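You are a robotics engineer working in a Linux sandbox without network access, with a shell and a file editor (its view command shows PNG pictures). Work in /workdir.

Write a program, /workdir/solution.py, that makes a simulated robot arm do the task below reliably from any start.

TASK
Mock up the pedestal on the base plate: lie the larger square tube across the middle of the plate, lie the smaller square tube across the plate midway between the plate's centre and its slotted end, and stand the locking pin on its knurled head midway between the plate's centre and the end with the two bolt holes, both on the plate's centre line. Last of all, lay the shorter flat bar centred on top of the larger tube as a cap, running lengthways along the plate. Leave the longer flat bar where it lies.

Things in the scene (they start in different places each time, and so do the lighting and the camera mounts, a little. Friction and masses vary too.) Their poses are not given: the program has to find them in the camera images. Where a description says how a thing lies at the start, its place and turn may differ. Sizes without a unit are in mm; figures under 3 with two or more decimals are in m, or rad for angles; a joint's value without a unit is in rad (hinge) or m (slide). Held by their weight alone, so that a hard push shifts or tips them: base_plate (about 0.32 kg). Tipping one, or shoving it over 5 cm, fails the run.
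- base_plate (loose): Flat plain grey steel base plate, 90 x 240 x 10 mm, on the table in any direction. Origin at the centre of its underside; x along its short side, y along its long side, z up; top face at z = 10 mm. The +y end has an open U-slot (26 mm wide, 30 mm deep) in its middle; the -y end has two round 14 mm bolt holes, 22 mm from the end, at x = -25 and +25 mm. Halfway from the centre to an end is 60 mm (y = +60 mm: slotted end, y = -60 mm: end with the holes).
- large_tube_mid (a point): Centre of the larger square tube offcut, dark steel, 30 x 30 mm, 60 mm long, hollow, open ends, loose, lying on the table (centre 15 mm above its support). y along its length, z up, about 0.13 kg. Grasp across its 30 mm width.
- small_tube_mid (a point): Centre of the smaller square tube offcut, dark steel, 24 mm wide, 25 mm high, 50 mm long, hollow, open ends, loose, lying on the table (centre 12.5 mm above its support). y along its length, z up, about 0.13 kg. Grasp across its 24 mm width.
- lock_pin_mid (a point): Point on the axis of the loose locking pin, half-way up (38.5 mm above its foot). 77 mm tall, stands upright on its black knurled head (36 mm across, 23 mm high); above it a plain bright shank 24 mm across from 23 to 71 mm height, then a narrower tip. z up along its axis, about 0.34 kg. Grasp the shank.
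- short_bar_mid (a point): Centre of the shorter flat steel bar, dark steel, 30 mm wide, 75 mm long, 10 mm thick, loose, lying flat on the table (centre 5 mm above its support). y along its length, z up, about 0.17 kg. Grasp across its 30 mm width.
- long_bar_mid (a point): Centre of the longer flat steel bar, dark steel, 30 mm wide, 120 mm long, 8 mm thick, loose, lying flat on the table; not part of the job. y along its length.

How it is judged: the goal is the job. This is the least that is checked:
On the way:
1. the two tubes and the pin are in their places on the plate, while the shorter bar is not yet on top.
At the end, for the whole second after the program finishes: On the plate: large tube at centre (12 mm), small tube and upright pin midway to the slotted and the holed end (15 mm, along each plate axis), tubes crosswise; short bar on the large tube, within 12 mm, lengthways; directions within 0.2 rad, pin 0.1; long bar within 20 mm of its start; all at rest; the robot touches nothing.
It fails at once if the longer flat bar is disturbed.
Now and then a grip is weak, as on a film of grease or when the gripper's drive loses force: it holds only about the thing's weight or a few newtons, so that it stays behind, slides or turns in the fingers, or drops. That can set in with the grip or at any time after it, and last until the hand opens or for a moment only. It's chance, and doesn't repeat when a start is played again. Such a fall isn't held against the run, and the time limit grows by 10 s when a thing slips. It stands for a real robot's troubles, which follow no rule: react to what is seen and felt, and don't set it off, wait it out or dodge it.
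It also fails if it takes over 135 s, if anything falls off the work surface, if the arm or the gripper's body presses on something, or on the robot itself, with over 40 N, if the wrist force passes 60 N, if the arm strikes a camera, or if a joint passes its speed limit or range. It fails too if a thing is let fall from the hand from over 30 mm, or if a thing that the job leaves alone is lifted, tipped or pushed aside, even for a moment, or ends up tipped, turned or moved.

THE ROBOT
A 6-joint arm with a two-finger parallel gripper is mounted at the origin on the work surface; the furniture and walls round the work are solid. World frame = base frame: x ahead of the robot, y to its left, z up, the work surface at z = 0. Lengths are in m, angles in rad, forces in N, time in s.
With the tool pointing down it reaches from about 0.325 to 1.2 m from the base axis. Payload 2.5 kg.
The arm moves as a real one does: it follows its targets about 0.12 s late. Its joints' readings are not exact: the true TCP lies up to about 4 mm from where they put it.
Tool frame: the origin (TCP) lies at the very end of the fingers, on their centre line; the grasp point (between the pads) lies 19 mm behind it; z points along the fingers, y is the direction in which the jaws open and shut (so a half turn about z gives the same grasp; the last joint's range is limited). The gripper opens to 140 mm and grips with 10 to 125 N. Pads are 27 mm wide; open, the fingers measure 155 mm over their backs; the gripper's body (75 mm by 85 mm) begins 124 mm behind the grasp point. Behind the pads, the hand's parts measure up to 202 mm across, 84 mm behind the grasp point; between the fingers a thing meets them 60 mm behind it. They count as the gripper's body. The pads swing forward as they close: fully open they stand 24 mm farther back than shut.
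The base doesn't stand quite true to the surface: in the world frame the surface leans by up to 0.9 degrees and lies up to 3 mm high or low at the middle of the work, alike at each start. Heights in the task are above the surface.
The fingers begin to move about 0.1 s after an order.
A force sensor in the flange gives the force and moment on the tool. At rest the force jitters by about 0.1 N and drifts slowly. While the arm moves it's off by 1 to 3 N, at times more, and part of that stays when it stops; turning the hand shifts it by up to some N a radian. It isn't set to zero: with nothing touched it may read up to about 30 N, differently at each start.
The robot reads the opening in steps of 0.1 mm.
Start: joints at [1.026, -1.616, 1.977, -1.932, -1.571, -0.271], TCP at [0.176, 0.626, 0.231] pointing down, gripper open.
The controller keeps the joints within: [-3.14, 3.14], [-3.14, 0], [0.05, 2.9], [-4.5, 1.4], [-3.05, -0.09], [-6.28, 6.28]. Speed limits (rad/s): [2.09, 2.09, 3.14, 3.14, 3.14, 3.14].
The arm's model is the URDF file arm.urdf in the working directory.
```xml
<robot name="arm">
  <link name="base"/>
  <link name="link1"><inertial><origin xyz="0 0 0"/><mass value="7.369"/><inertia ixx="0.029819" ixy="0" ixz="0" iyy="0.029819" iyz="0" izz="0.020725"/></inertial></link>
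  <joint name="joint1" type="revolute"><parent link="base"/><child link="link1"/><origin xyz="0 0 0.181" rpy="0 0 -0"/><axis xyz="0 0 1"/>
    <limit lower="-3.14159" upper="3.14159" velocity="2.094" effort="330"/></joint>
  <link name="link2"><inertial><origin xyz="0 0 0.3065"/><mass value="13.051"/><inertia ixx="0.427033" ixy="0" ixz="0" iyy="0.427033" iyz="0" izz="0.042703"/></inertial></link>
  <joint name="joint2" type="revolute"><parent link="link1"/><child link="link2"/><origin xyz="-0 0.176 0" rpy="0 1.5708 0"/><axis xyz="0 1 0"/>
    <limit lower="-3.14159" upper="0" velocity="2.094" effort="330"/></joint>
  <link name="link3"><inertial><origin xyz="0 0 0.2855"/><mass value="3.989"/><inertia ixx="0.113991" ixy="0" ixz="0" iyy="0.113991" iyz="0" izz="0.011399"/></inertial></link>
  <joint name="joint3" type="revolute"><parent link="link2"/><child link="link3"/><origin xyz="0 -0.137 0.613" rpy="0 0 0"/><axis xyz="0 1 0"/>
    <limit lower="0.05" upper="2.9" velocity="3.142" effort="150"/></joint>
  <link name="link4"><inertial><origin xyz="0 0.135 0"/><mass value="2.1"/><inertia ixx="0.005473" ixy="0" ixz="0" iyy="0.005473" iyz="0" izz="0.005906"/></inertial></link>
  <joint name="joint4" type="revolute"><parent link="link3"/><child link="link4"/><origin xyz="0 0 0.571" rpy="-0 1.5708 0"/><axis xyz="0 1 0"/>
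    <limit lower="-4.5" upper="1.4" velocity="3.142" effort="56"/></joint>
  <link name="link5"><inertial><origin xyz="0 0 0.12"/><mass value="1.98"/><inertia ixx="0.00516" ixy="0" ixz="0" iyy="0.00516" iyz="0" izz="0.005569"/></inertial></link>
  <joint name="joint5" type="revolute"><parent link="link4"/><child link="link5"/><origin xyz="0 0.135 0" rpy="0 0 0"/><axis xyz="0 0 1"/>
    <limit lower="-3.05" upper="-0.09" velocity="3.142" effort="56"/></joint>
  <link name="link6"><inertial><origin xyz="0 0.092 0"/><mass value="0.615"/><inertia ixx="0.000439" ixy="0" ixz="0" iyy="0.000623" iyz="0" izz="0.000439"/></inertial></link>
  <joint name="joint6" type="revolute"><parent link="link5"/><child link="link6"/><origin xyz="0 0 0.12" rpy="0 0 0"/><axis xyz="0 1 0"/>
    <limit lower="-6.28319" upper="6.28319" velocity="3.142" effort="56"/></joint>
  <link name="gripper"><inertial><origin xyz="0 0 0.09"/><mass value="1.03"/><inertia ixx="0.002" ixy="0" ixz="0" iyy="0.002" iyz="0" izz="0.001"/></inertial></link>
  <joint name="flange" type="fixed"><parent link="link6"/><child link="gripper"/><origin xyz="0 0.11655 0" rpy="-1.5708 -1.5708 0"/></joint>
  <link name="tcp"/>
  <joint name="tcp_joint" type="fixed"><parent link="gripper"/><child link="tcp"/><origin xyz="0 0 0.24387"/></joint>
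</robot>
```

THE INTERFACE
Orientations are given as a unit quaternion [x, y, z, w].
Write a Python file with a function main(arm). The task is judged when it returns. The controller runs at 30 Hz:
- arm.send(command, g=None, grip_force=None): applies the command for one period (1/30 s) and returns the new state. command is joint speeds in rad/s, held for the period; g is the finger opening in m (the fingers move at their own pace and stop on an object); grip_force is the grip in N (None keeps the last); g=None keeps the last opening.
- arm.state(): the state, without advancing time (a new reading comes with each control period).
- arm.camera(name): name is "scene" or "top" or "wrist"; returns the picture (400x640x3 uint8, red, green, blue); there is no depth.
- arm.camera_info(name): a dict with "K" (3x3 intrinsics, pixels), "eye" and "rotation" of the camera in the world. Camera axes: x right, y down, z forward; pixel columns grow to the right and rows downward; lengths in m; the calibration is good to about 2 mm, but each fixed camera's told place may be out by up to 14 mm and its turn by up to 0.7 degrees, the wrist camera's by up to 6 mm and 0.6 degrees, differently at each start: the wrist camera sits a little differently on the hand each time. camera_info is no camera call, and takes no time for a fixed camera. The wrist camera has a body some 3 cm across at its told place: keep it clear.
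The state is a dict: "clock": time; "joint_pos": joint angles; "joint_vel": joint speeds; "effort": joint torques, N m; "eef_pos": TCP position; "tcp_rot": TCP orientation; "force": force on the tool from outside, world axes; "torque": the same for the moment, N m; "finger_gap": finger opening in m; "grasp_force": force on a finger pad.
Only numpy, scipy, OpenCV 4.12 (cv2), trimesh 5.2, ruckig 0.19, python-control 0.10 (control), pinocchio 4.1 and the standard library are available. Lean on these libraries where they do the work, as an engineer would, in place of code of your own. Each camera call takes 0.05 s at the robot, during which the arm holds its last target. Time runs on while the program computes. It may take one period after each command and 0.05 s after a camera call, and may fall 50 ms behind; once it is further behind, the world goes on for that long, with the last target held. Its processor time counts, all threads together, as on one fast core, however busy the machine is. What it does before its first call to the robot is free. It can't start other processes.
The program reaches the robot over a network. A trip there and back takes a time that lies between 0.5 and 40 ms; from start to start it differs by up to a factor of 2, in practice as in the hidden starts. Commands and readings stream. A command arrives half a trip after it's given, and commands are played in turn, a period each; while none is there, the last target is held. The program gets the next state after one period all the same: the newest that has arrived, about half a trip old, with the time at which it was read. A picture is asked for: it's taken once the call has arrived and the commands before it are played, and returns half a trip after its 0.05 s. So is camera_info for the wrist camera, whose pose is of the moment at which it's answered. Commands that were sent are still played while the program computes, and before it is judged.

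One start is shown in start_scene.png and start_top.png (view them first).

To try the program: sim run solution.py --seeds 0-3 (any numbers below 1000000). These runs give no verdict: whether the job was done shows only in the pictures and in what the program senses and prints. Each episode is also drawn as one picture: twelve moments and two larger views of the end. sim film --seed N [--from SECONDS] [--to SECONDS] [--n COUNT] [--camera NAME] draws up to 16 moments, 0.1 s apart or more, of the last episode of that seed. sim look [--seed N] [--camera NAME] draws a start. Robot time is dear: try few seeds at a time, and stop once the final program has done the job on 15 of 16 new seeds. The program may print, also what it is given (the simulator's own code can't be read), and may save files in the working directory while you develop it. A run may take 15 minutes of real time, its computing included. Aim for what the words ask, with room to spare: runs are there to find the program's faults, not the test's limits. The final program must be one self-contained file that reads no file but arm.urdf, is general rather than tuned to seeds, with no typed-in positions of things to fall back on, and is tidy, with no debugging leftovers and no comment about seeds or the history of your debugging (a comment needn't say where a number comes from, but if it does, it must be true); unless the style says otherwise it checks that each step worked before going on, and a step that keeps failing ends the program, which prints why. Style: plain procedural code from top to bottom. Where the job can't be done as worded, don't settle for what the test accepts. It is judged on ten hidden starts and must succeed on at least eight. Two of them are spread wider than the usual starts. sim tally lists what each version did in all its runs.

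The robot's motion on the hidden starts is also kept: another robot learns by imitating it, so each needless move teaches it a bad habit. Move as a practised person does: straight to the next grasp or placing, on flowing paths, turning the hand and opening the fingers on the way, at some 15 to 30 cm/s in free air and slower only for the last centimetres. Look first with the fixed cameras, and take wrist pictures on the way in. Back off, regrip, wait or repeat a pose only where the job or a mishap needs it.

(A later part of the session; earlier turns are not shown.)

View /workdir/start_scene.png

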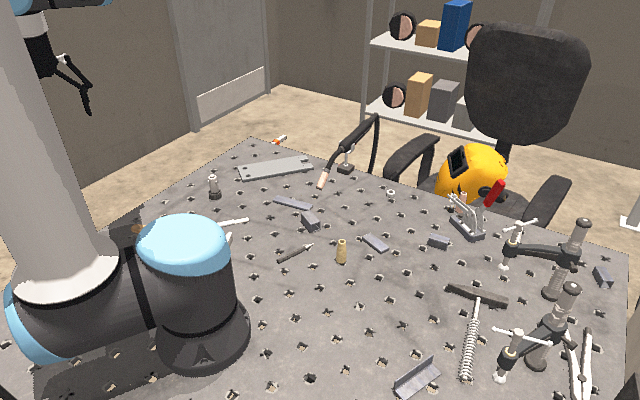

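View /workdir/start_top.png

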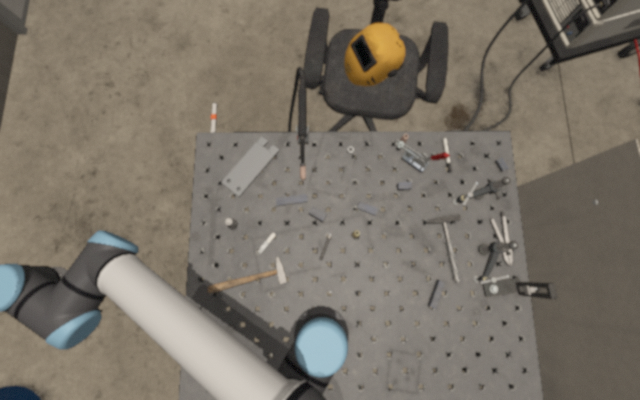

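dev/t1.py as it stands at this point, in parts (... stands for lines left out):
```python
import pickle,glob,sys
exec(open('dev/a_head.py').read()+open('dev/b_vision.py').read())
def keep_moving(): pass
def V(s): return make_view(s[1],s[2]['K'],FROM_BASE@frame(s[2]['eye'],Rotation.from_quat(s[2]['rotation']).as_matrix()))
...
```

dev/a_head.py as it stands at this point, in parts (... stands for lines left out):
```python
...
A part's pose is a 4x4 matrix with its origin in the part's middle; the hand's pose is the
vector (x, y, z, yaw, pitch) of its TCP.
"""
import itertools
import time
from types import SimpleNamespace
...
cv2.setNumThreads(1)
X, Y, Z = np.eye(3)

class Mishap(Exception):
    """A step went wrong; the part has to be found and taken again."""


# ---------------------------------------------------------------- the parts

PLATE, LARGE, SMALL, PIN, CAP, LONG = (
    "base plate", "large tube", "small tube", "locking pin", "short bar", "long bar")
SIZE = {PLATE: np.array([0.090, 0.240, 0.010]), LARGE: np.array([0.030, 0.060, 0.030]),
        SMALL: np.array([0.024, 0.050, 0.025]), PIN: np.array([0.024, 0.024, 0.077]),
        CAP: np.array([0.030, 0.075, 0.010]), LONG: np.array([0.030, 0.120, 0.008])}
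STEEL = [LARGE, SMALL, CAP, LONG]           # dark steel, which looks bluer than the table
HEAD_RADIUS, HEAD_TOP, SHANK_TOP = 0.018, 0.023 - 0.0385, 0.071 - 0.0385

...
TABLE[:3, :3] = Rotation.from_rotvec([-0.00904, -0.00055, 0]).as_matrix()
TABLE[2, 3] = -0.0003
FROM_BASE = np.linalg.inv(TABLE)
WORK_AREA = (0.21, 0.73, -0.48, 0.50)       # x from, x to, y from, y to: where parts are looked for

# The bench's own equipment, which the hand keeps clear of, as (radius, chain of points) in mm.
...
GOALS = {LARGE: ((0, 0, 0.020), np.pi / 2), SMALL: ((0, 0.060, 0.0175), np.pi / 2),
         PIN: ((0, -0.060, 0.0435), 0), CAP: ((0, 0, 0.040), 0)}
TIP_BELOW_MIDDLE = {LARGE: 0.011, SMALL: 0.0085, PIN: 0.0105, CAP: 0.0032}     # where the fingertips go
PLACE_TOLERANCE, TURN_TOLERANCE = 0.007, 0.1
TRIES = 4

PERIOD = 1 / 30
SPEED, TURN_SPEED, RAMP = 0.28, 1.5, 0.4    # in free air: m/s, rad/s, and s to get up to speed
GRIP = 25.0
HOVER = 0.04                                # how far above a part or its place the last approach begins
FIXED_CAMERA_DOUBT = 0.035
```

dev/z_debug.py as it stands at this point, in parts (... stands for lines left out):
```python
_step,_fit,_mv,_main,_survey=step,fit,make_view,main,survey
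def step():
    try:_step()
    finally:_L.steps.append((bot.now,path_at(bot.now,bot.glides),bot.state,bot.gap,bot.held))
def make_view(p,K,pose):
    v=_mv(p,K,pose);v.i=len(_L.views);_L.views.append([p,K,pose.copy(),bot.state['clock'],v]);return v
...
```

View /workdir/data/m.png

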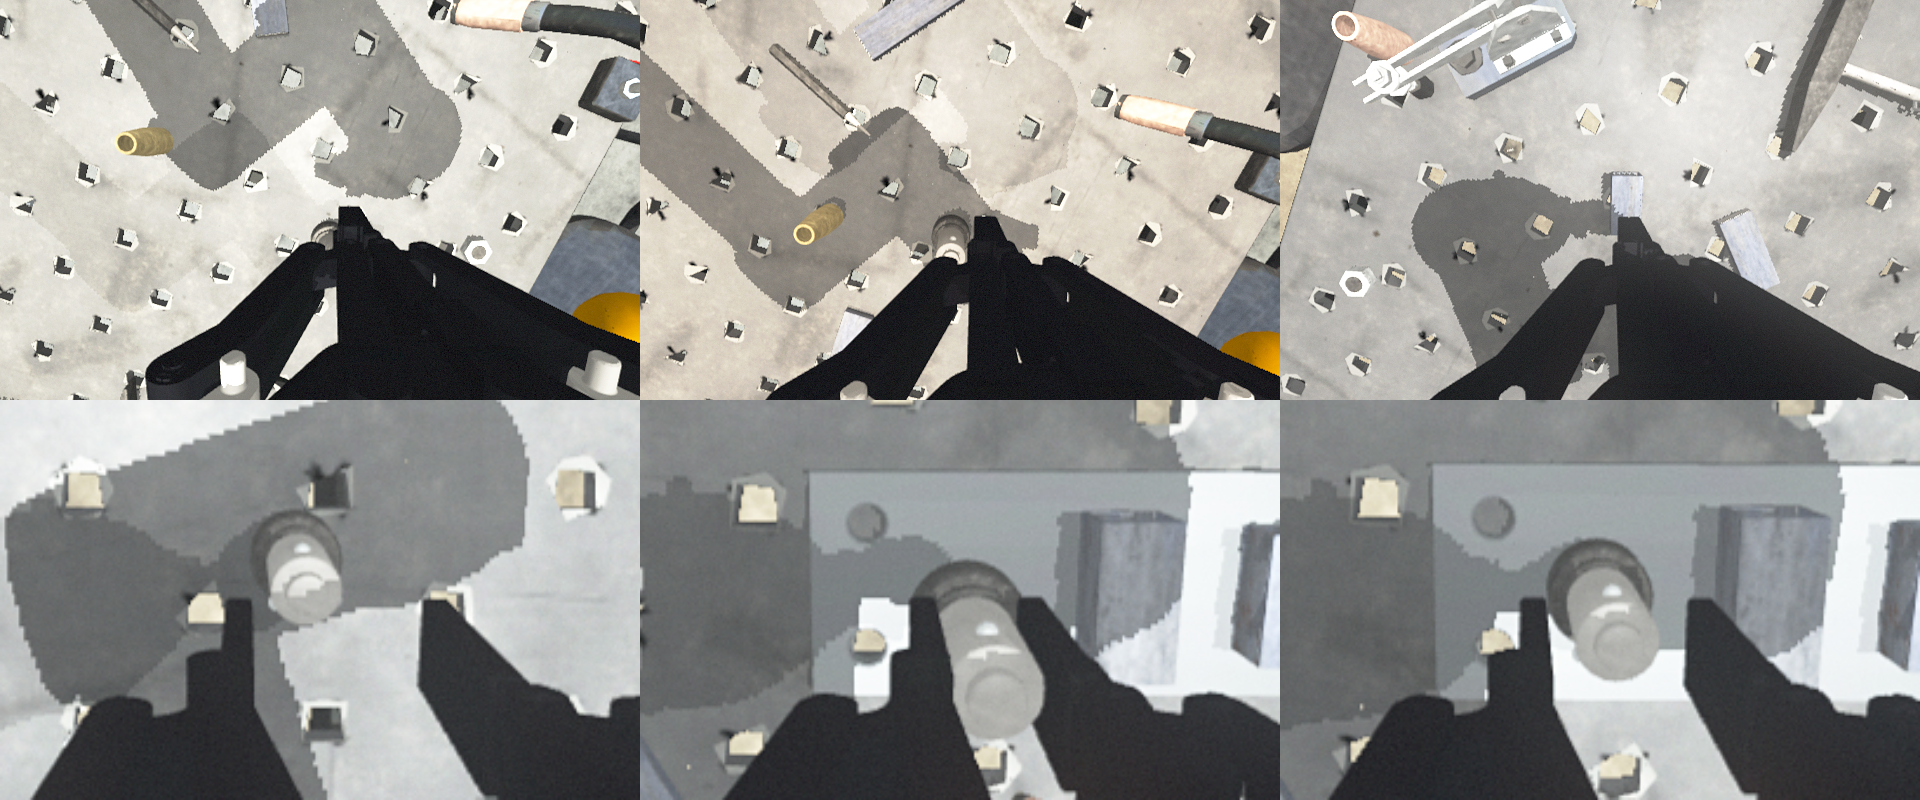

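```bash
cd /workdir; cat > dev/t8.py <<'E'
import sys,pickle,glob;exec(open('solution.py').read())
np.set_printoptions(suppress=True,precision=2,linewidth=200)
def view_of(L,i):
    p,K,pose,t,m=L['views'][i];v=make_view(p,K,pose);v.layers[...,2]=np.unpackbits(m).reshape(400,640);return v
if __name__=='__main__':
  cases=[]
  for f in sorted(glob.glob('data/run_*')):
    L=pickle.load(open(f,'rb'));F=[x for x in L['fits'] if x[1]==PIN]
    for k,x in enumerate(F):
        if x[2][2,3]>.06 and k>0: cases.append((view_of(L,F[k-1][0]),F[k-1][3]))
        if abs(x[2][2,3]-.0485)<1e-4: cases.append((view_of(L,x[0]),x[2]))
  h=.0385
  def model(a,b,c,d,e,r=.007):
    m=[(discs(.018,[-h,HEAD_TOP]),True,a),(discs(.012,[HEAD_TOP,SHANK_TOP]),True,b),(discs(.012,[SHANK_TOP]),False,c)]
    if d: m.append((discs(r,[h]),False,(0,0,d)))
    if e: m.append((discs(.018,[HEAD_TOP]),True,(0,0,e)))
    return m
  g=np.arange(-40,41)*.001;S=np.stack(np.meshgrid(g,g,[0]),-1).reshape(-1,3);dist=np.linalg.norm(S,axis=1)
  for args in [((0,-.8,.2),(0,0,.4),(0,1.3,0),0,0),((0,-.6,.4),(0,0,.8),(0,.3,.5),0,0),((0,-.7,.3),(0,0,1),(0,.3,.3),0,0),((0,-.7,.3),(0,.2,.8),(0,.4,.2),0,0),((0,-.7,.3),(0,0,1),(0,.3,.3),.3,0),((0,-.9,.3),(0,.3,.6),(0,.3,.3),0,0),((0,-.9,.1),(0,.3,.6),(0,0.1,.1),0,0),((0,-.5,.5),(0,.4,.6),(0,0.1,.1),0,0)]:
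    m=model(*args);o=[]
    for v,p in cases:
        s,_=match(m,p,v,S,1.5);i=np.where(dist<.0035,s,-9).argmax();o.append((s[i],s[dist>.006].max(),dist[i]*1e3))
    o=np.array(o);print(args,len(o),'pos',np.sort(o[:,0])[:3],'neg',np.sort(o[:,1])[-3:],'margin',np.sort(o[:,0]-o[:,1])[:4],'err',o[:,2].mean())
E
python3 dev/t8.py; python3 - <<'E'
import pickle,glob,numpy as np
for f in sorted(glob.glob('/workdir/data/run_*')):
    L=pickle.load(open(f,'rb'));o=[]
    for n in ('large tube','small tube','locking pin','short bar'):
        S=[s[2] for s in L['steps'] if s[4]==n][:-6]
        if len(S)>3:
            g=np.array([s['finger_gap'] for s in S])*1e3;F=np.array([s['grasp_force'] for s in S]);o.append('%.1f %+.1f %+.1f|%.1f %+.1f %+.1f'%(g[0],g.min()-g[0],g.max()-g[0],F[0],F.min()-F[0],F.max()-F[0]))
    print(f[-9:-4],'   '.join(o), {n[:5]:round(float(v[1]),2) for n,v in L['surv'].items()}.values())
E
```

```text
((0, -0.8, 0.2), (0, 0, 0.4), (0, 1.3, 0), 0, 0) 26 pos [0.24 0.25 0.3 ] neg [0.33 0.34 0.42] margin [-0.01  0.02  0.04  0.05] err 0.6970160574950947
((0, -0.6, 0.4), (0, 0, 0.8), (0, 0.3, 0.5), 0, 0) 26 pos [0.3  0.34 0.41] neg [0.41 0.48 0.52] margin [-0.22 -0.14  0.13  0.14] err 0.6744858098940599
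((0, -0.7, 0.3), (0, 0, 1), (0, 0.3, 0.3), 0, 0) 26 pos [0.29 0.33 0.4 ] neg [0.39 0.48 0.51] margin [-0.23 -0.15  0.14  0.14] err 0.6744858098940599
((0, -0.7, 0.3), (0, 0.2, 0.8), (0, 0.4, 0.2), 0, 0) 26 pos [0.28 0.32 0.4 ] neg [0.39 0.39 0.4 ] margin [-0.12 -0.07  0.15  0.15] err 0.6904171007545636
((0, -0.7, 0.3), (0, 0, 1), (0, 0.3, 0.3), 0.3, 0) 26 pos [0.28 0.32 0.4 ] neg [0.38 0.45 0.49] margin [-0.21 -0.13  0.11  0.13] err 0.7129473483555984
((0, -0.9, 0.3), (0, 0.3, 0.6), (0, 0.3, 0.3), 0, 0) 26 pos [0.27 0.32 0.41] neg [0.38 0.4  0.41] margin [-0.14 -0.08  0.15  0.15] err 0.7673401776776405
((0, -0.9, 0.1), (0, 0.3, 0.6), (0, 0.1, 0.1), 0, 0) 26 pos [0.24 0.28 0.4 ] neg [0.35 0.41 0.43] margin [-0.19 -0.13  0.13  0.14] err 0.805801716139179
((0, -0.5, 0.5), (0, 0.4, 0.6), (0, 0.1, 0.1), 0, 0) 26 pos [0.26 0.3  0.41] neg [0.37 0.4  0.41] margin [-0.15 -0.11  0.12  0.12] err 0.805801716139179
32330 29.0 -0.3 +0.5|25.5 -12.7 +6.7   23.9 +0.0 +0.0|25.5 -0.3 +0.0   23.4 -0.1 +0.0|24.5 -0.1 +0.1   28.4 +0.0 +0.0|25.5 -0.4 +0.0 dict_values([0.94, 1.87, 1.26, 1.71, 1.79, 1.8])
32335 29.0 +0.0 +0.0|25.3 -0.3 +0.0   23.9 +0.0 +0.0|25.5 -0.3 +0.0   23.4 +0.0 +0.0|24.7 -0.3 +0.0   28.4 +0.0 +0.0|25.5 -0.4 +0.0 dict_values([0.87, 1.84, 1.31, 1.69, 1.84, 1.81])
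32813 29.0 +0.0 +0.0|25.5 -0.3 +0.0   23.9 +0.0 +0.0|25.4 -0.3 +0.0   23.3 +0.0 +0.0|26.3 -0.5 +0.0   28.5 +0.0 +0.0|24.9 -0.4 +0.0 dict_values([0.95, 1.87, 1.32, 1.74, 1.82, 1.67])
33225 29.0 +0.0 +0.0|25.6 -0.3 +0.0   23.9 +0.0 +0.0|25.5 -0.3 +0.0   23.3 +0.0 +0.7|26.2 -21.1 +0.0 dict_values([0.99, 1.86, 1.24, 1.62, 1.8, 1.83])
33235 29.0 -0.3 +0.5|25.4 -13.0 +7.2   23.9 +0.0 +0.0|25.3 -0.3 +0.0   23.4 -0.3 +0.0|24.6 -0.2 +2.4   28.5 +0.0 +0.0|25.2 -0.3 +0.0 dict_values([0.95, 1.88, 1.26, 1.72, 1.79, 1.81])
33803 29.0 +0.0 +0.0|25.0 -0.3 +0.0   23.9 +0.0 +0.0|25.6 -0.3 +0.0   23.3 +0.0 +0.0|25.7 -0.5 +0.0   28.5 +0.0 +0.0|25.1 -0.4 +0.0 dict_values([0.93, 1.88, 1.32, 1.61, 1.84, 1.81])
33968 29.1 +0.0 +0.0|24.9 -0.3 +0.0   23.9 +0.0 +0.6|25.0 -15.9 +0.0 dict_values([0.86, 1.85, 1.15, 1.47, 1.82, 1.82])
34235 29.1 +0.0 +0.0|25.2 -0.4 +0.0   23.9 +0.0 +0.0|24.7 -0.3 +0.0   23.4 +0.0 +0.0|24.4 -0.1 +0.0   28.4 +0.0 +0.0|25.4 -0.4 +0.0 dict_values([0.88, 1.86, 1.22, 1.67, 1.71, 1.77])
34297 29.1 -0.1 +0.0|24.9 -0.4 +0.0   23.9 +0.0 +0.0|25.5 -0.3 +0.0   23.4 -0.1 +0.0|25.2 -0.5 +0.0   28.4 +0.0 +0.0|25.2 -0.4 +0.0 dict_values([0.91, 1.87, 1.16, 1.68, 1.79, 1.8])
35020 29.1 +0.0 +0.0|24.9 -0.3 +0.0   23.9 +0.0 +0.0|25.2 -0.3 +0.0   23.3 +0.0 +0.0|26.1 -0.4 +0.0   28.4 +0.0 +0.0|25.1 -0.3 +0.0 dict_values([0.97, 1.88, 1.13, 1.72, 1.81, 1.81])
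35133 29.1 +0.0 +0.0|25.1 -0.3 +0.0   23.9 +0.0 +0.0|25.2 -0.3 +0.0   23.3 +0.0 +0.0|25.6 -0.4 +0.0   28.5 +0.0 +0.0|25.0 -0.3 +0.0 dict_values([0.94, 1.86, 1.25, 1.7, 1.84, 1.83])
35320 29.0 +0.0 +0.0|25.2 -0.3 +0.0   23.9 +0.0 +0.0|25.3 -0.3 +0.0   23.3 -0.4 +0.0|26.5 -2.1 +0.0 dict_values([0.92, 1.85, 1.13, 1.65, 1.8, 1.8])
35625 29.0 +0.0 +0.0|25.1 -0.3 +0.0   23.9 +0.0 +0.0|25.0 -0.3 +0.0   23.3 +0.0 +0.0|25.9 -0.4 +0.0   28.5 +0.0 +0.0|24.9 -0.4 +0.0 dict_values([0.86, 1.85, 1.19, 1.31, 1.8, 1.81])
35709 29.0 +0.0 +0.0|25.2 -0.3 +0.0   23.9 +0.0 +0.0|24.8 -0.2 +0.0   23.3 -0.1 +0.0|25.9 -2.4 +0.7   28.5 -0.7 +0.6|25.1 -11.8 +7.0 dict_values([1.0, 1.87, 1.16, 1.74, 1.74, 1.78])
35906 29.0 +0.0 +0.0|25.2 -0.3 +0.0   23.9 +0.0 +0.0|25.6 -0.3 +0.0   23.3 +0.0 +0.0|26.1 -0.5 +0.0   28.4 +0.0 +0.0|25.5 -0.4 +0.0 dict_values([1.01, 1.87, 1.33, 1.72, 1.81, 1.82])
36424 29.0 +0.0 +0.0|25.5 -0.3 +0.0   23.9 +0.0 +0.0|25.1 -0.3 +0.0   23.3 +0.0 +0.0|25.3 -0.5 +0.0   28.5 +0.0 +0.0|25.0 -0.4 +0.0 dict_values([0.93, 1.85, 1.24, 1.69, 1.77, 1.81])
```

```bash
cd /workdir; cat >> dev/t8.py <<'E'
  m=model((0,-.7,.3),(0,.2,.8),(0,.4,.2),0,0);ims=[]
  for v,p in cases:
    s,_=match(m,p,v,S,1.5);i=np.where(dist<.0035,s,-9).argmax()
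    if s[i]-s[dist>.006].max()<.165:
        print(p[:3,3],s[i],s.max(),S[s.argmax()]*1e3);im=cv2.cvtColor(np.clip(np.exp(v.layers[...,1]),0,255).astype(np.uint8),cv2.COLOR_GRAY2BGR);im=cv2.resize(im,None,fx=4,fy=4)
        for q,c in((p,(0,0,255)),(frame(S[s.argmax()])@p,(0,255,0))):
            for u in project(v,outline(m,q,v)[0]): cv2.circle(im,tuple(int(x) for x in (u+.5)*4),1,c,-1)
        ims.append(im[600:1100,1100:1600])
  cv2.imwrite('data/m.png',np.hstack(ims[:4]))
E
python3 dev/t8.py | tail -n +9
```

View /workdir/data/m.png

```text
[ 0.6  -0.19  0.04] 0.43279418551702664 0.43279418551702664 [0. 0. 0.]
[0.36 0.28 0.04] 0.4026739570385974 0.4026739570385974 [0. 0. 0.]
[0.66 0.26 0.05] 0.4023570151104858 0.4023570151104858 [ 1. -1.  0.]
[ 0.48 -0.22  0.04] 0.46843689304358044 0.46843689304358044 [0. 0. 0.]
[ 0.5  -0.19  0.04] 0.3224941809046106 0.3922528812032304 [ 2. -9.  0.]
[0.56 0.27 0.05] 0.2818260458999334 0.4000766350430387 [-1. -8.  0.]
[0.53 0.39 0.05] 0.4504447213778604 0.4504447213778604 [2. 1. 0.]
```

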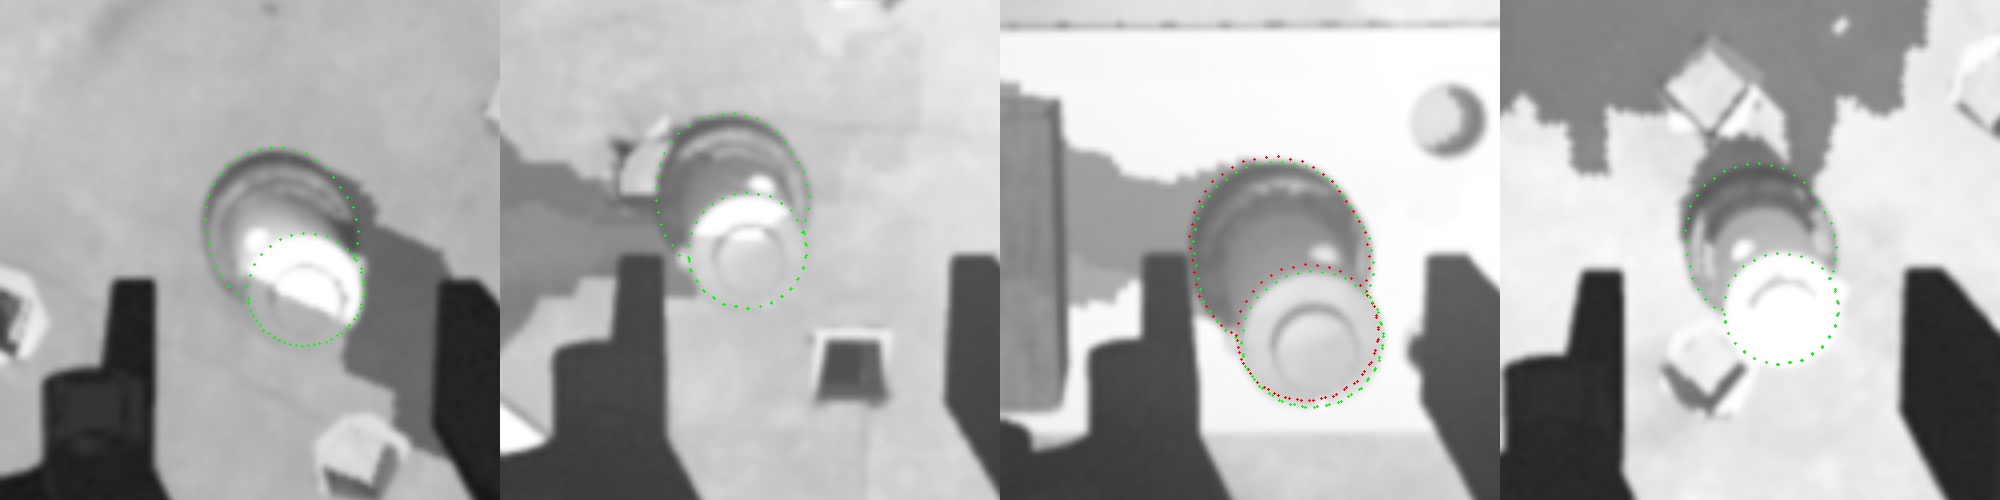

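```bash
cd /workdir; python3 - <<'E'
v=open('dev/b_vision.py').read()
v=v.replace("True, (0, -0.8, 0.2))","True, (0, -0.7, 0.3))").replace("True, (0, 0, 0.4))","True, (0, 0.1, 0.9))").replace("False, (0, 1.3, 0))]","False, (0, 0.35, 0.25))]")
v=v.replace('''LOOKS = {name: looks(name) for name in SIZE}
''','''LOOKS = {name: looks(name) for name in SIZE}
# From afar, what tells the pin from the bench's tools is its bright top.
LOOKS_FROM_AFAR = {**LOOKS, PIN: [(*piece[:2], weights) for piece, weights
                                  in zip(LOOKS[PIN], [(0, -0.8, 0.2), (0, 0, 0.4), (0, 1.3, 0)])]}
''')
v=v.replace("above = fit(LOOKS[name]","above = fit(LOOKS_FROM_AFAR[name]").replace("aside = fit(LOOKS[name]","aside = fit(LOOKS_FROM_AFAR[name]")
v=v.replace("    taken = np.vstack([taken, balls(PLATE, plate.pose) + (0, 0, 0, 0.01), balls(LONG, long_bar.pose) + (0, 0, 0, 0.015)])",
"    taken = np.vstack([taken, balls(PLATE, plate.pose) + (0, 0, 0, 0.01),\n                       balls(LONG, long_bar.pose) + (0, 0, 0, 0.015)])")
v=v.replace("def sightings(name, view, area, count, taken)","def sightings(name, view, count, taken)").replace("top, WORK_AREA, ","top, ").replace("np.arange(area[0], area[1], cell), np.arange(area[2], area[3], cell)","np.arange(*WORK_AREA[0], cell), np.arange(*WORK_AREA[1], cell)")
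v=v.replace("    if not seen.any():\n        return []\n","").replace("for flank in flanks], axis=0))\n        keep_moving()\n","for flank in flanks], axis=0))\n")
open('dev/b_vision.py','w').write(v)

h=open('dev/a_head.py').read()
h=h.replace("WORK_AREA = (0.21, 0.73, -0.48, 0.50)       # x from, x to, y from, y to: where parts are looked for","WORK_AREA = ((0.21, 0.73), (-0.48, 0.50))   # the range of x and of y in which parts are looked for")
h=h[:h.index("PLACE_TOLERANCE")]+'''PLACE_TOLERANCE, TURN_TOLERANCE = 0.007, 0.1
TRIES = 5

PERIOD = 1 / 30
SPEED, TURN_SPEED, RAMP = 0.27, 1.5, 0.4    # in free air: m/s, rad/s, and s to get up to speed
GATE = 0.018                                # how far above a part, or its place, the last approach begins
# A light grip lets a part give way in the fingers if it lands early; a slanting hold needs a firmer one.
GRIP, SLANTING_GRIP = 16.0, 26.0
BUMP_FORCE, TOUCH_FORCE = 8.0, 3.0

# How far off a pose may be: from the fixed cameras, once their offset is known, and from the wrist camera.
FROM_AFAR, ROUGH, CLOSE = 0.035, 0.022, 0.012
'''
h=h.replace('''class Mishap(Exception):
    """A step went wrong; the part has to be found and taken again."""
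''','''
class Mishap(Exception):
    """A step went wrong, and has to be tried again."""


class Contact(Mishap):
    """The hand met something on its way down, and has stopped."""


class WeakGrip(Mishap):
    """The part began to slip as it was lifted."""
''')
open('dev/a_head.py','w').write(h)

m=open('dev/c_motion.py').read()
m=m.replace('''gap=0.14, K=None, mount=None, held=None, in_hand=None)
where = {}      # each part's pose
doubt = {}      # and how far off that may be''','''gap=0.14, grip=GRIP, forces=[], touch_limit=np.inf, K=None, mount=None, held=None)
where = {}      # each part's pose
doubt = {}      # how far off that may be
lost = set()    # the parts that have to be searched for''')
m=m.replace('''    joints = solve_joints(pose, bot.joints, 15)
    return np.allclose(hand_at(joints), hand_frame(pose), atol=0.001)
''','''    """Whether the arm can take the pose, with its wrist well clear of its base."""
    hand = hand_frame(pose)
    wrist = apply(hand, -0.36 * Z)
    return np.hypot(*wrist[:2]) > 0.33 and np.allclose(hand_at(solve_joints(pose, bot.joints, 12)), hand, atol=0.001)
''')
a=m.index("    bot.state = bot.arm.send");b=m.index("def keep_moving")
m=m[:a]+'''    bot.state = bot.arm.send(speeds, bot.gap, bot.grip)
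    bot.busy_since = time.process_time()
    feel_contact()
    if bot.held:
        feel_grip(bot.held)


def sinking():
    """How far the hand still is above its target."""
    return hand_at(bot.state["joint_pos"])[2, 3] - path_at(bot.now, bot.glides)[2]


def feel_contact():
    """Stops the hand at once if, on its way down, the upward force rises past the limit."""
    bot.forces = bot.forces[-10:] + [bot.state["force"][2]]
    if bot.forces[-1] - np.median(bot.forces) > bot.touch_limit and sinking() > 0:
        bot.base, bot.glides, bot.touch_limit = path_at(bot.now, bot.glides), [], np.inf
        bot.base[2] = hand_at(bot.state["joint_pos"])[2, 3] + 0.0003
        raise Contact("the hand came down on something")


def feel_grip(held):
    """A firm grip keeps its opening and force. Any change means that the part has moved in the fingers."""
    closed_by, force = held.gap - bot.state["finger_gap"], bot.state["grasp_force"]
    part = hand_at(bot.state["joint_pos"]) @ held.in_hand
    carried = np.hypot(*(part - where[held.name])[:2, 3])
    if closed_by > 0.004:
        bot.held, doubt[held.name] = None, ROUGH
        if carried > 0.02:
            where[held.name] = part
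            lost.add(held.name)
        raise Mishap("it slipped out of the fingers")
    held.slid |= abs(closed_by) > 0.00015 or force < 0.93 * held.force
    if held.lifting and carried < 0.005 and (closed_by > 0.00035 or force < 0.6 * bot.grip):
        held.lifting = False
        raise WeakGrip("the grip was weak")


'''+m[b:]
a=m.index("def descend");b=m.index("def pads_back")
m=m[:a]+m[b:]
m=m.replace('''((0.048, -0.043, -0.245), (0.090, -0.003, -0.203))])     # camera''','''((0.048, -0.043, -0.245), (0.090, -0.003, -0.203)),      # camera
                                      ((-0.065, -0.065, -0.45), (0.065, 0.065, -0.27))])       # wrist''').replace("0.15 + 0.3 * abs(pose[4])","0.15 + 0.45 * abs(pose[4])")
m=m.replace("for name in where if name not in but]","for name in where if name not in {*but, *lost}]")
a=m.index("def travel(")
m=m[:a]+'''def travel(goal, gap, name):
    """Adds an arc to `goal`, for handling the named part: up, across and down in one flowing move,
    as low as the things in the way allow. Returns the move across."""
    _, here = path_end()
    change = goal - here
    things = obstacles(name) if bot.held else obstacles()
    load = (name, bot.held.in_hand) if bot.held else None
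    across = RAMP + max(np.hypot(*change[:2]) / SPEED, np.hypot(change[3], 2 * change[4]) / TURN_SPEED, 0.2)
    line = np.linspace(here[:2], goal[:2], 21)
    nearest = line[np.hypot(*line.T).argmin()]      # the arc bows out where it would pass too near the base
    bow = nearest * max(0, min(0.38, np.hypot(*here[:2]), np.hypot(*goal[:2])) / np.hypot(*nearest) - 1)
    at_ends = [clearance(pose, gap, things, load) for pose in (path_at(bot.now, bot.glides), goal)]
    best = None
    for extra, overlap in ((0, 1), (0.025, 1), (0.025, 0.6), (0.05, 0.8), (0.08, 0.7), (0.12, 0.5), (0.12, 0)):
        height = max(here[2], goal[2] + 0.035) + extra
        rise, fall = height - here[2], height - goal[2]
        up, down = RAMP + max(rise / 0.18, 0.3), RAMP + max(fall / 0.16, 0.4)
        start = bot.now + PERIOD + (1 - overlap) * up
        down_from = max(start + across - overlap * (down - 0.4), bot.now + 0.5 * up * (rise > 0))
        glides = [glide(change * (1, 1, 0, 1, 1), start, across),
                  glide(bow, start, 0.6 * across, across), glide(-bow, start + 0.4 * across, 0.6 * across, across),
                  glide((0, 0, rise), bot.now + PERIOD, up), glide((0, 0, -fall), down_from, down)]
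        spare = 1
        for when in np.linspace(start, start + across, 8 + int(across / 0.12)):
            pose = path_at(when, bot.glides + glides)
            wanted = min(0.028, at_ends[0] + 0.3 * np.hypot(*(pose - here)[:2]),
                         at_ends[1] + 0.3 * np.hypot(*(pose - goal)[:2]))
            spare = min(spare, clearance(pose, gap, things, load) - wanted)
        if best is None or spare > best[0]:
            best = spare, glides
        if spare > -0.003:
            break
    bot.glides += best[1]
    bot.touch_limit = BUMP_FORCE
    return best[1][0]


def steer(goal):
    """Bends the rest of the path sideways so that it ends over `goal`. Returns the size of the bend."""
    change = (goal - path_end()[1]) * (1, 1, 0, 1, 1)
    size = np.hypot(*change[:2]) + 0.04 * abs(change[3])
    bot.glides.append(glide(change, bot.now, 0.3 + 12 * size))
    return size


def go_down(height, bend, creep=0.0, creep_speed=0.01):
    """The last approach, which follows on from the arc once the hand is lined up.
    It goes down to `height`, then creeps on by `creep`, feeling for contact."""
    end, pose = path_end()
    drop = pose[2] - height
    down = glide((0, 0, -drop), max(bot.now + 20 * max(bend - 0.003, 0), end - RAMP), RAMP + max(drop / 0.11, 0.25))
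    bot.glides.append(down)
    if creep:
        bot.glides.append(glide((0, 0, -creep), down.end - 0.3, 0.15 + creep / creep_speed, 0.15))
    while bot.glides or sinking() > (0.0003 if creep else 0.002):
        bot.touch_limit = TOUCH_FORCE if creep and bot.now > down.end else BUMP_FORCE
        step()
        if bot.now > down.end + creep / creep_speed + 1:
            break
    bot.touch_limit = np.inf


def rise_to(height):
    rise = height - path_end()[1][2]
    if rise > 0:
        bot.glides.append(glide((0, 0, rise), bot.now, RAMP + max(rise / 0.15, 0.4)))

'''
open('dev/c_motion.py','w').write(m)

j=open('dev/d_job.py').read()
j=j[:j.index("def refine(")].replace("    view.hand = hand\n","")+'''def refine(name, view):
    """Updates a part's pose from a wrist picture. Says whether it was there, or None if it is out of view."""
    pieces, guess = LOOKS[name], where[name]
    if match(pieces, guess, view, np.zeros((1, 3)), 1.5)[1][0] < 0.4:
        return None
    found = fit(pieces, guess, view, doubt[name], 0.05 if name == PLATE else 0.15 * (not stands_upright(name)))
    if found.share < (0.7 if doubt[name] > CLOSE and name != PLATE else 0.4):
        return None
    if found.score < LEAST_SCORE[name]:
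        return False
    if doubt[name] == FROM_AFAR:        # what the fixed cameras got wrong here, they got wrong everywhere
        for other in where:
            if other != name and doubt[other] == FROM_AFAR:
                where[other], doubt[other] = frame((found.pose - guess)[:3, 3]) @ where[other], ROUGH
    where[name], doubt[name] = found.pose, CLOSE
    return True


def look_round(name):
    """Refines the named part, and any other in view that the wrist camera hasn't seen yet."""
    view = wrist_view()
    for other in [name] + [other for other in where if other not in {name, *lost} and doubt[other] > CLOSE]:
        refine(other, view)


def confirm(name, complaint):
    """Takes a close look at a part that should be under the hand."""
    view = wrist_view()
    if not refine(name, view):
        doubt[name] = 0.03
        if not refine(name, view):
            lost.add(name)
            raise Mishap(complaint)


def stands_upright(name):
    return name == PIN and where[name][2, 2] > 0.9


def corners_of(name, pose):
    return apply(pose, np.vstack([piece[0] for piece in LOOKS[name]]))


def top_of(name):
    return corners_of(name, where[name])[:, 2].max()


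def ground(points, name):
    """The height of what lies under each point, for the named part to rest on."""
    heights = np.zeros(len(points))
    for other in where.keys() - {name, PIN, *lost}:
        local = (points - where[other][:2, 3]) @ where[other][:2, :2]
        heights = np.maximum(heights, top_of(other) * np.all(abs(local) < SIZE[other][:2] / 2, axis=1))
    return heights


def at_rest(name, spot, yaw, on_end):
    """A part's pose at a spot: stood on end, or lying with its length bridging the two points that bear it."""
    length = SIZE[name].max()
    laid_down = turn(X, -np.pi / 2) if name == PIN else np.eye(3)
    if on_end:
        return frame((*spot, ground(spot[None], name)[0] + length / 2), turn(Z, yaw) @ turn(X, np.pi / 2) @ laid_down)
    along = np.linspace(-length / 2, length / 2 - 0.006 * (name == PIN), 24)
    depth = np.where(along < HEAD_TOP, HEAD_RADIUS, SIZE[PIN][0] / 2) if name == PIN else SIZE[name][2] / 2
    axis = ground(spot + along[:, None] * turn(Z, yaw)[:2, 1], name) + depth
    behind, ahead = np.meshgrid(np.flatnonzero(along < 0), np.flatnonzero(along > 0))
    slopes = (axis[ahead] - axis[behind]) / (along[ahead] - along[behind])
    heights = axis[behind] - slopes * along[behind]
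    i = heights.argmax()
    return frame((*spot, heights.flat[i]), turn(Z, yaw) @ turn(X, np.arctan(slopes.flat[i])) @ laid_down)


def search(name, view):
    """Looks for a part in any posture, outwards from where it was lost. Returns the best fit, if any."""
    def settled(spot, on_end):
        swing = (0 if on_end else np.pi) if name == PIN else np.pi / 2
        found = SimpleNamespace(pose=at_rest(name, spot, 0, on_end))
        if not on_end:      # a level first guess, as the slope depends on the direction
            level = ground(spot[None], name)[0]
            found.pose = frame((*spot, level)) @ frame(-BARE_SPOT) @ at_rest(name, BARE_SPOT[:2], 0, False)
        for reach, turning in ((0.028, swing), (0.012, min(swing, 0.15)), (0.004, min(swing, 0.05))):
            found = fit(LOOKS[name], found.pose, view, reach, turning)
            found.pose = at_rest(name, found.pose[:2, 3], np.arctan2(found.pose[1, 0], found.pose[0, 0]), on_end)
            if found.score < 0.6 * LEAST_SCORE[name]:
                break
        return found

    best = None
    offsets = sorted(itertools.product(np.arange(-3, 4) * 0.05, repeat=2), key=lambda offset: np.hypot(*offset))
    for offset, on_end in itertools.product(offsets, [False] if name == CAP else [False, True]):
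        if best and best.score > 0.48 and np.hypot(*offset) > np.hypot(*best.offset):
            break
        spot = where[name][:2, 3] + offset
        found = settled(spot, on_end)
        found.offset, position = offset, found.pose[:3, 3]
        free = np.min(np.linalg.norm(EQUIPMENT_BALLS[:, :3] - position, axis=1) - EQUIPMENT_BALLS[:, 3]) > 0.01
        on_table = all(low < value < high for value, (low, high) in zip(position, WORK_AREA))
        if (free and on_table and found.share > 0.6 and found.score > (best.score if best else LEAST_SCORE[name] + 0.04)
                and (name == PIN or likeness(name, found.pose, view) > 0.45)):
            best = found
    return best


def find(name, attempt):
    """Looks from above, with the fingers out of the way, for a lost part and at what it may have knocked."""
    _, pose = path_end()
    back = 0.08 * (attempt % 2)
    spot = where[name][:2, 3] - back * turn(Z, pose[3])[:2, 0]
    spot *= max(1, 0.36 / np.hypot(*spot))
    across = travel(np.r_[spot, 0.15 + back / 2, pose[3], 0], 0.12, name)
    run_until(across.start + 0.3)
    bot.gap = 0.12
    run_until(path_end()[0] + 0.15)
    view = wrist_view()
    for other in [other for other in where if other not in lost]:
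        if refine(other, view) is False and other in GOALS and (name, other) != (CAP, LARGE):
            lost.add(other)
    others = where.keys() - {PLATE, *lost} - ({LARGE} if name == CAP else set())
    known = cover(view, [corners_of(other, where[other]) for other in others])
    view.layers[cv2.dilate(known.astype(np.uint8), np.ones((3, 3), np.uint8)) > 0, 2] = 0
    found = search(name, view)
    if not found:
        raise Mishap("it is nowhere to be seen")
    where[name], doubt[name] = found.pose, CLOSE
    lost.remove(name)


# ---------------------------------------------------------------- picking and placing

def goal_of(name):
    position, yaw = GOALS[name]
    goal = where[PLATE] @ frame(position, turn(Z, yaw))
    if name == CAP:
        goal[:2, 3] = where[LARGE][:2, 3]
    return goal


def misplacement(name):
    """How far a part is from its goal: distance and angle."""
    off = np.linalg.inv(goal_of(name)) @ where[name]
    return np.linalg.norm(off[:3, 3]), np.arccos(min(1, off[2, 2] if name == PIN else abs(off[1, 1])))


def in_place(name):
    distance, angle = misplacement(name)
    return name not in lost and distance < PLACE_TOLERANCE and angle < TURN_TOLERANCE


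def grasps(name, slant):
    """The hand's frames, in the part's, that grip its width at a slant to its z axis. They are all alike to it."""
    if abs(slant) < 0.5:
        tip = -Z * (TIP_BELOW_MIDDLE[name] - 0.0135 * abs(np.sin(slant)))
    else:
        tip = 0.004 * Z + 0.005 * hand_frame((0, 0, 0, np.pi / 2, slant))[:3, 2]
    spins = 12 if name == PIN else 2
    return [frame((0, 0, 0), turn(Z, 2 * np.pi * i / spins)) @ hand_frame((*tip, np.pi / 2, slant))
            for i in range(spins)]


def awkwardness(pose, gap, things, load=None):
    """What counts against a hand pose: lack of room on the way down to it, its slant, and being out of reach."""
    keep_moving()
    if abs(pose[4]) > 1.25 or not reachable(pose):
        return np.inf
    room = min(clearance(pose + (0, 0, rise, 0, 0), gap, things, load) for rise in (0, 0.02, 0.045))
    return 800 * max(0, 0.006 - room) + 5 * abs(pose[4])


def plan_grasp(name):
    """Chooses how to take a part and how to set it down, for room first and then for the least turning.
    The hand slants only to dodge something, or to right a part that has fallen over."""
    _, here = path_end()
    width, goal = SIZE[name][0], goal_of(name)
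    bottom = corners_of(name, where[name])[:, 2].min()
    at_pick = obstacles(name, *[other for other in where if top_of(other) < bottom + 0.002])
    at_place = obstacles(name, PLATE, *[LARGE] * (name == CAP))
    fallen = where[name][2, 2] < 0.7
    best = SimpleNamespace(cost=np.inf, awkward=np.inf)
    for slant in (0.8, -0.8, 1.15, -1.15) if fallen else (0, 0.2, -0.2, 0.4, -0.4):
        if best.awkward <= 10 * abs(slant) * (not fallen) + 0.1:
            break
        picks, places = [], []
        for grasp in grasps(name, slant):
            if abs((where[name] @ grasp)[2, 1]) < 0.05:
                pose = hand_pose(where[name] @ grasp, here[3])
                spare, awkward = 0.024, awkwardness(pose, width + 0.024, at_pick)
                if awkward > 5 * abs(pose[4]):
                    spare, awkward = min((spare, awkward), (0.014, 1 + awkwardness(pose, width + 0.014, at_pick)),
                                         key=lambda option: option[1])
                picks.append((grasp, pose, awkward, width + spare))
            pose = hand_pose(goal @ grasp, here[3])
            places.append((grasp, pose, awkwardness(pose, width + 0.012, at_place, (name, np.linalg.inv(grasp)))))
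        for (grasp, start, awkward, gap), (release, end, more) in itertools.product(picks, places):
            swing = wrap(end[3] - start[3], 2 * np.pi)
            cost = awkward + more + abs(start[3] - here[3]) + abs(swing) + max(0, abs(start[3] + swing) - 2)
            if cost < best.cost and (not fallen or all(map(reachable, np.linspace(here, start, 5))) and all(
                    map(reachable, np.linspace(start, np.r_[end[:3], start[3] + swing, end[4]], 7)))):
                best = SimpleNamespace(cost=cost, awkward=awkward + more, grasp=grasp, release=release, gap=gap,
                                       grip=SLANTING_GRIP if fallen else GRIP)
    if best.cost == np.inf:
        raise Mishap("it lies out of the hand's reach")
    return best


def close_fingers():
    start = bot.state["finger_gap"]
    bot.gap, gaps = 0.0, []
    while len(gaps) < 45 and not (len(gaps) > 3 and abs(gaps[-1] - gaps[-2]) < 0.00015 and gaps[-1] < start - 0.002):
        step()
        gaps.append(bot.state["finger_gap"])
    return gaps[-1]


def let_go(name):
    bot.held, bot.gap = None, SIZE[name][0] + 0.014
    give_up = bot.now + 1
    while bot.state["finger_gap"] < SIZE[name][0] + 0.004 and bot.now < give_up:
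        step()


def pick(name):
    plan = plan_grasp(name)

    def target():
        return hand_pose(where[name] @ plan.grasp, path_end()[1][3])

    across = travel(np.r_[target()[:2], top_of(name) + GATE, target()[3:]], plan.gap, name)
    run_until(across.start + 0.25)
    bot.gap, bot.grip = plan.gap, plan.grip
    if doubt[name] > CLOSE and across.end - bot.now > 0.8:
        run_until(across.end - 0.55)
        look_round(name)
        steer(target())
    run_until(across.end - 0.05)
    confirm(name, "it isn't where it was seen")
    pose = target()
    try:
        go_down(pose[2] - pads_back(SIZE[name][0]), steer(pose))
    except Contact:
        if bot.base[2] > pose[2] + SIZE[name].min() / 3:
            lost.add(name)
            raise
    gap = close_fingers()
    if abs(gap - SIZE[name][0]) > 0.003:
        lost.add(name)
        raise Mishap(f"the fingers closed to {gap * 1000:.0f} mm")

    hand = hand_at(bot.state["joint_pos"])
    in_hand = np.linalg.inv(plan.grasp)
    in_hand[:3, 3] = (np.linalg.inv(hand) @ where[name])[:3, 3] * (1, 0, 1)     # the jaws have centred it
    bot.held = SimpleNamespace(name=name, in_hand=in_hand, spin=plan.release @ np.linalg.inv(plan.grasp),
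                               gap=gap, force=bot.state["grasp_force"], slid=False, lifting=True,
                               taken_at=path_end()[1])
    rise_to(hand[2, 3] + 0.055)
    run_until(bot.now + 0.3)


def place(name):
    held = bot.held

    def target():
        return hand_pose(goal_of(name) @ held.spin @ np.linalg.inv(held.in_hand), path_end()[1][3])

    try:
        across = travel(target() + (0, 0, GATE, 0, 0), SIZE[name][0], name)
        run_until(across.end - 0.05)
        held.lifting = False
        view = wrist_view()
        view.layers[cover(view, [corners_of(name, view.hand @ held.in_hand)]), 2] = 0
        if not refine(PLATE, view) and doubt[PLATE] > CLOSE:
            raise Mishap("the plate isn't where it was seen")
        pose = target()
        if held.slid:       # it hangs lower than it was taken, so feel for the support all the way
            go_down(pose[2] + GATE, steer(pose), creep=GATE + 0.004, creep_speed=0.018)
        else:
            go_down(pose[2] + 0.002, steer(pose), creep=0.005)
    except Contact:
        if np.hypot(*(bot.base - target())[:2]) > 0.005:
            raise
    where[name], doubt[name] = hand_frame(bot.base) @ held.in_hand, CLOSE
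    where[name][2, 3] = goal_of(name)[2, 3]
    let_go(name)
    rise_to(top_of(name) + 0.045)
    run_until(bot.now + 0.42)
    confirm(name, "it isn't where it was set down")
    if not in_place(name):
        raise Mishap("it came to lie out of place")


def recover(name, mishap):
    """Gets the hand clear after a mishap. A part that slipped as it was lifted is put back first."""
    brake()
    bot.touch_limit = np.inf
    if isinstance(mishap, WeakGrip):
        taken_at, bot.held = bot.held.taken_at, None
        with contextlib.suppress(Contact):
            go_down(taken_at[2] + 0.001, steer(taken_at))
    if not bot.held:
        let_go(name)
    rise_to(path_end()[1][2] + 0.04 if bot.held else min(top_of(name), 0.09) + 0.05)
    run_until(path_end()[0] - 0.25)


def first_look():
    """Finds all the parts with the fixed cameras, and calibrates the wrist camera."""
    views = {}
    for camera in ("top", "scene", "wrist"):
        info = bot.arm.camera_info(camera)
        views[camera] = make_view(bot.arm.camera(camera), info["K"], told_frame(info["eye"], info["rotation"]))
    views["wrist"].pose = np.linalg.inv(hand_at(bot.joints)) @ views["wrist"].pose
    bot.K, bot.mount = views["wrist"].K, wrist_mount(views["wrist"])
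    for name, found in survey(views["top"], views["scene"]).items():
        where[name], doubt[name] = found.pose, FROM_AFAR


def main(arm):
    bot.arm, bot.state = arm, arm.state()
    bot.joints = bot.state["joint_pos"]
    bot.base = hand_pose(hand_at(bot.joints), 0)
    first_look()

    mishaps = {name: [] for name in GOALS}
    while to_do := [name for name in GOALS if not in_place(name)]:
        name = bot.held.name if bot.held else to_do[0]
        if len(mishaps[name]) >= TRIES or (name == LARGE and in_place(CAP)):
            print(f"Stopping: the {name} is not in place.", *mishaps[name][-1:])
            break
        try:
            if name in lost:
                find(name, len(mishaps[name]) - 1)
            elif bot.held:
                place(name)
                print(f"The {name} is in place, {misplacement(name)[0] * 1000:.1f} mm from its goal.")
            else:
                pick(name)
        except Mishap as mishap:
            print(f"At {bot.state['clock']:.1f} s, {name}: {mishap}.")
            mishaps[name].append(mishap)
            with contextlib.suppress(Mishap):
                recover(name, mishap)
    else:
        print("The pedestal is done.")
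    with contextlib.suppress(Mishap):
        run_until(path_end()[0] + 0.15)
'''
j=j.replace("    near_hand =","    view.hand = hand\n    near_hand =")
j=j.replace('''        found = SimpleNamespace(pose=at_rest(name, spot, 0, on_end))
        if not on_end:      # a level first guess, as the slope depends on the direction
            level = ground(spot[None], name)[0]
            found.pose = frame((*spot, level)) @ frame(-BARE_SPOT) @ at_rest(name, BARE_SPOT[:2], 0, False)
''','''        on_bare_table = at_rest(name, np.zeros(2), 0, on_end)
        found = SimpleNamespace(pose=frame((*spot, ground(spot[None], name)[0])) @ on_bare_table)
''')
open('dev/d_job.py','w').write(j)
h=open('dev/a_head.py').read()
h=h.replace("import itertools","import contextlib\nimport itertools")+'''LEAST_SCORE = {PLATE: 0.2, PIN: 0.3, **dict.fromkeys(STEEL, 0.28)}     # of a fit that counts as seeing the part
'''
open('dev/a_head.py','w').write(h)
z=open('dev/z_debug.py').read()
z=z.replace("bot.gap,bot.held))","bot.gap,bot.held and bot.held.name))")+'''
_pg=plan_grasp
def plan_grasp(n):
    t=time.process_time();b=_pg(n)
    if b.awkward>.1:print('  plan',n,round(b.awkward,2),b.gap,'slant',np.arccos(-b.grasp[2,2]).round(2),round(time.process_time()-t,2))
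    return b
_lg=let_go
def let_go(n):
    if bot.held: print('  down',n,round(((hand_at(bot.state['joint_pos'])@bot.held.in_hand)[2,3]-goal_of(n)[2,3])*1e3,1),'slid' if bot.held.slid else '')
    _lg(n)
'''
open('dev/z_debug.py','w').write(z)
E
cat > dev/run.sh <<'E'
sim run ${2:-dev/dbg.py} --seeds $1 | grep -v -e drawn -e printed | sed 's/(forces smoothed.*limit)//; s/The \(.*\) is in place, \(.*\) mm from its goal./\1 \2/' | awk '/^seed/{printf "\n"} {gsub(/^ +/,"");printf "%s | ",$0}'; echo
E
sh dev/build.sh; sh dev/run.sh 0-3; python3 dev/plot.py 34297
```

View /workdir/data/p.png

```text

seed 0: ran (29.45 s, 0.53 s of it while the program computed) | peaks : {'wrist_N': 16.91, 'joint_speed': 0.41} | key 34297 | down large tube 0.0  | large tube 1.0 | plan small tube 1.43 0.048 slant 0.0 0.01 | down small tube -0.9  | small tube 0.4 | down locking pin 2.9 slid | locking pin 1.1 | down short bar -0.3  | short bar 0.5 | The pedestal is done. | 
seed 1: ran (33.41 s, 0.62 s of it while the program computed) | peaks : {'wrist_N': 10.14, 'joint_speed': 0.43} | key 32335 | down large tube 0.1  | large tube 0.7 | down small tube 0.2  | small tube 0.4 | down locking pin -0.3  | locking pin 0.4 | down short bar -0.5  | short bar 0.7 | The pedestal is done. | 
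seed 2: ran (29.79 s, 0.73 s of it while the program computed) | peaks : {'wrist_N': 15.3, 'joint_speed': 0.53} | key 35020 | down large tube -0.4  | large tube 0.7 | down small tube -0.2  | small tube 0.9 | down locking pin -0.6  | locking pin 0.7 | down short bar -0.2  | short bar 0.9 | The pedestal is done. | 
seed 3: ran (32.98 s, 0.65 s of it while the program computed) | peaks : {'wrist_N': 12.73, 'joint_speed': 0.48} | key 33803 | down large tube 0.1  | large tube 0.8 | down small tube -0.2  | small tube 1.1 | down locking pin -0.5  | locking pin 0.6 | down short bar -0.8  | short bar 0.0 | The pedestal is done. | 4 run |
```

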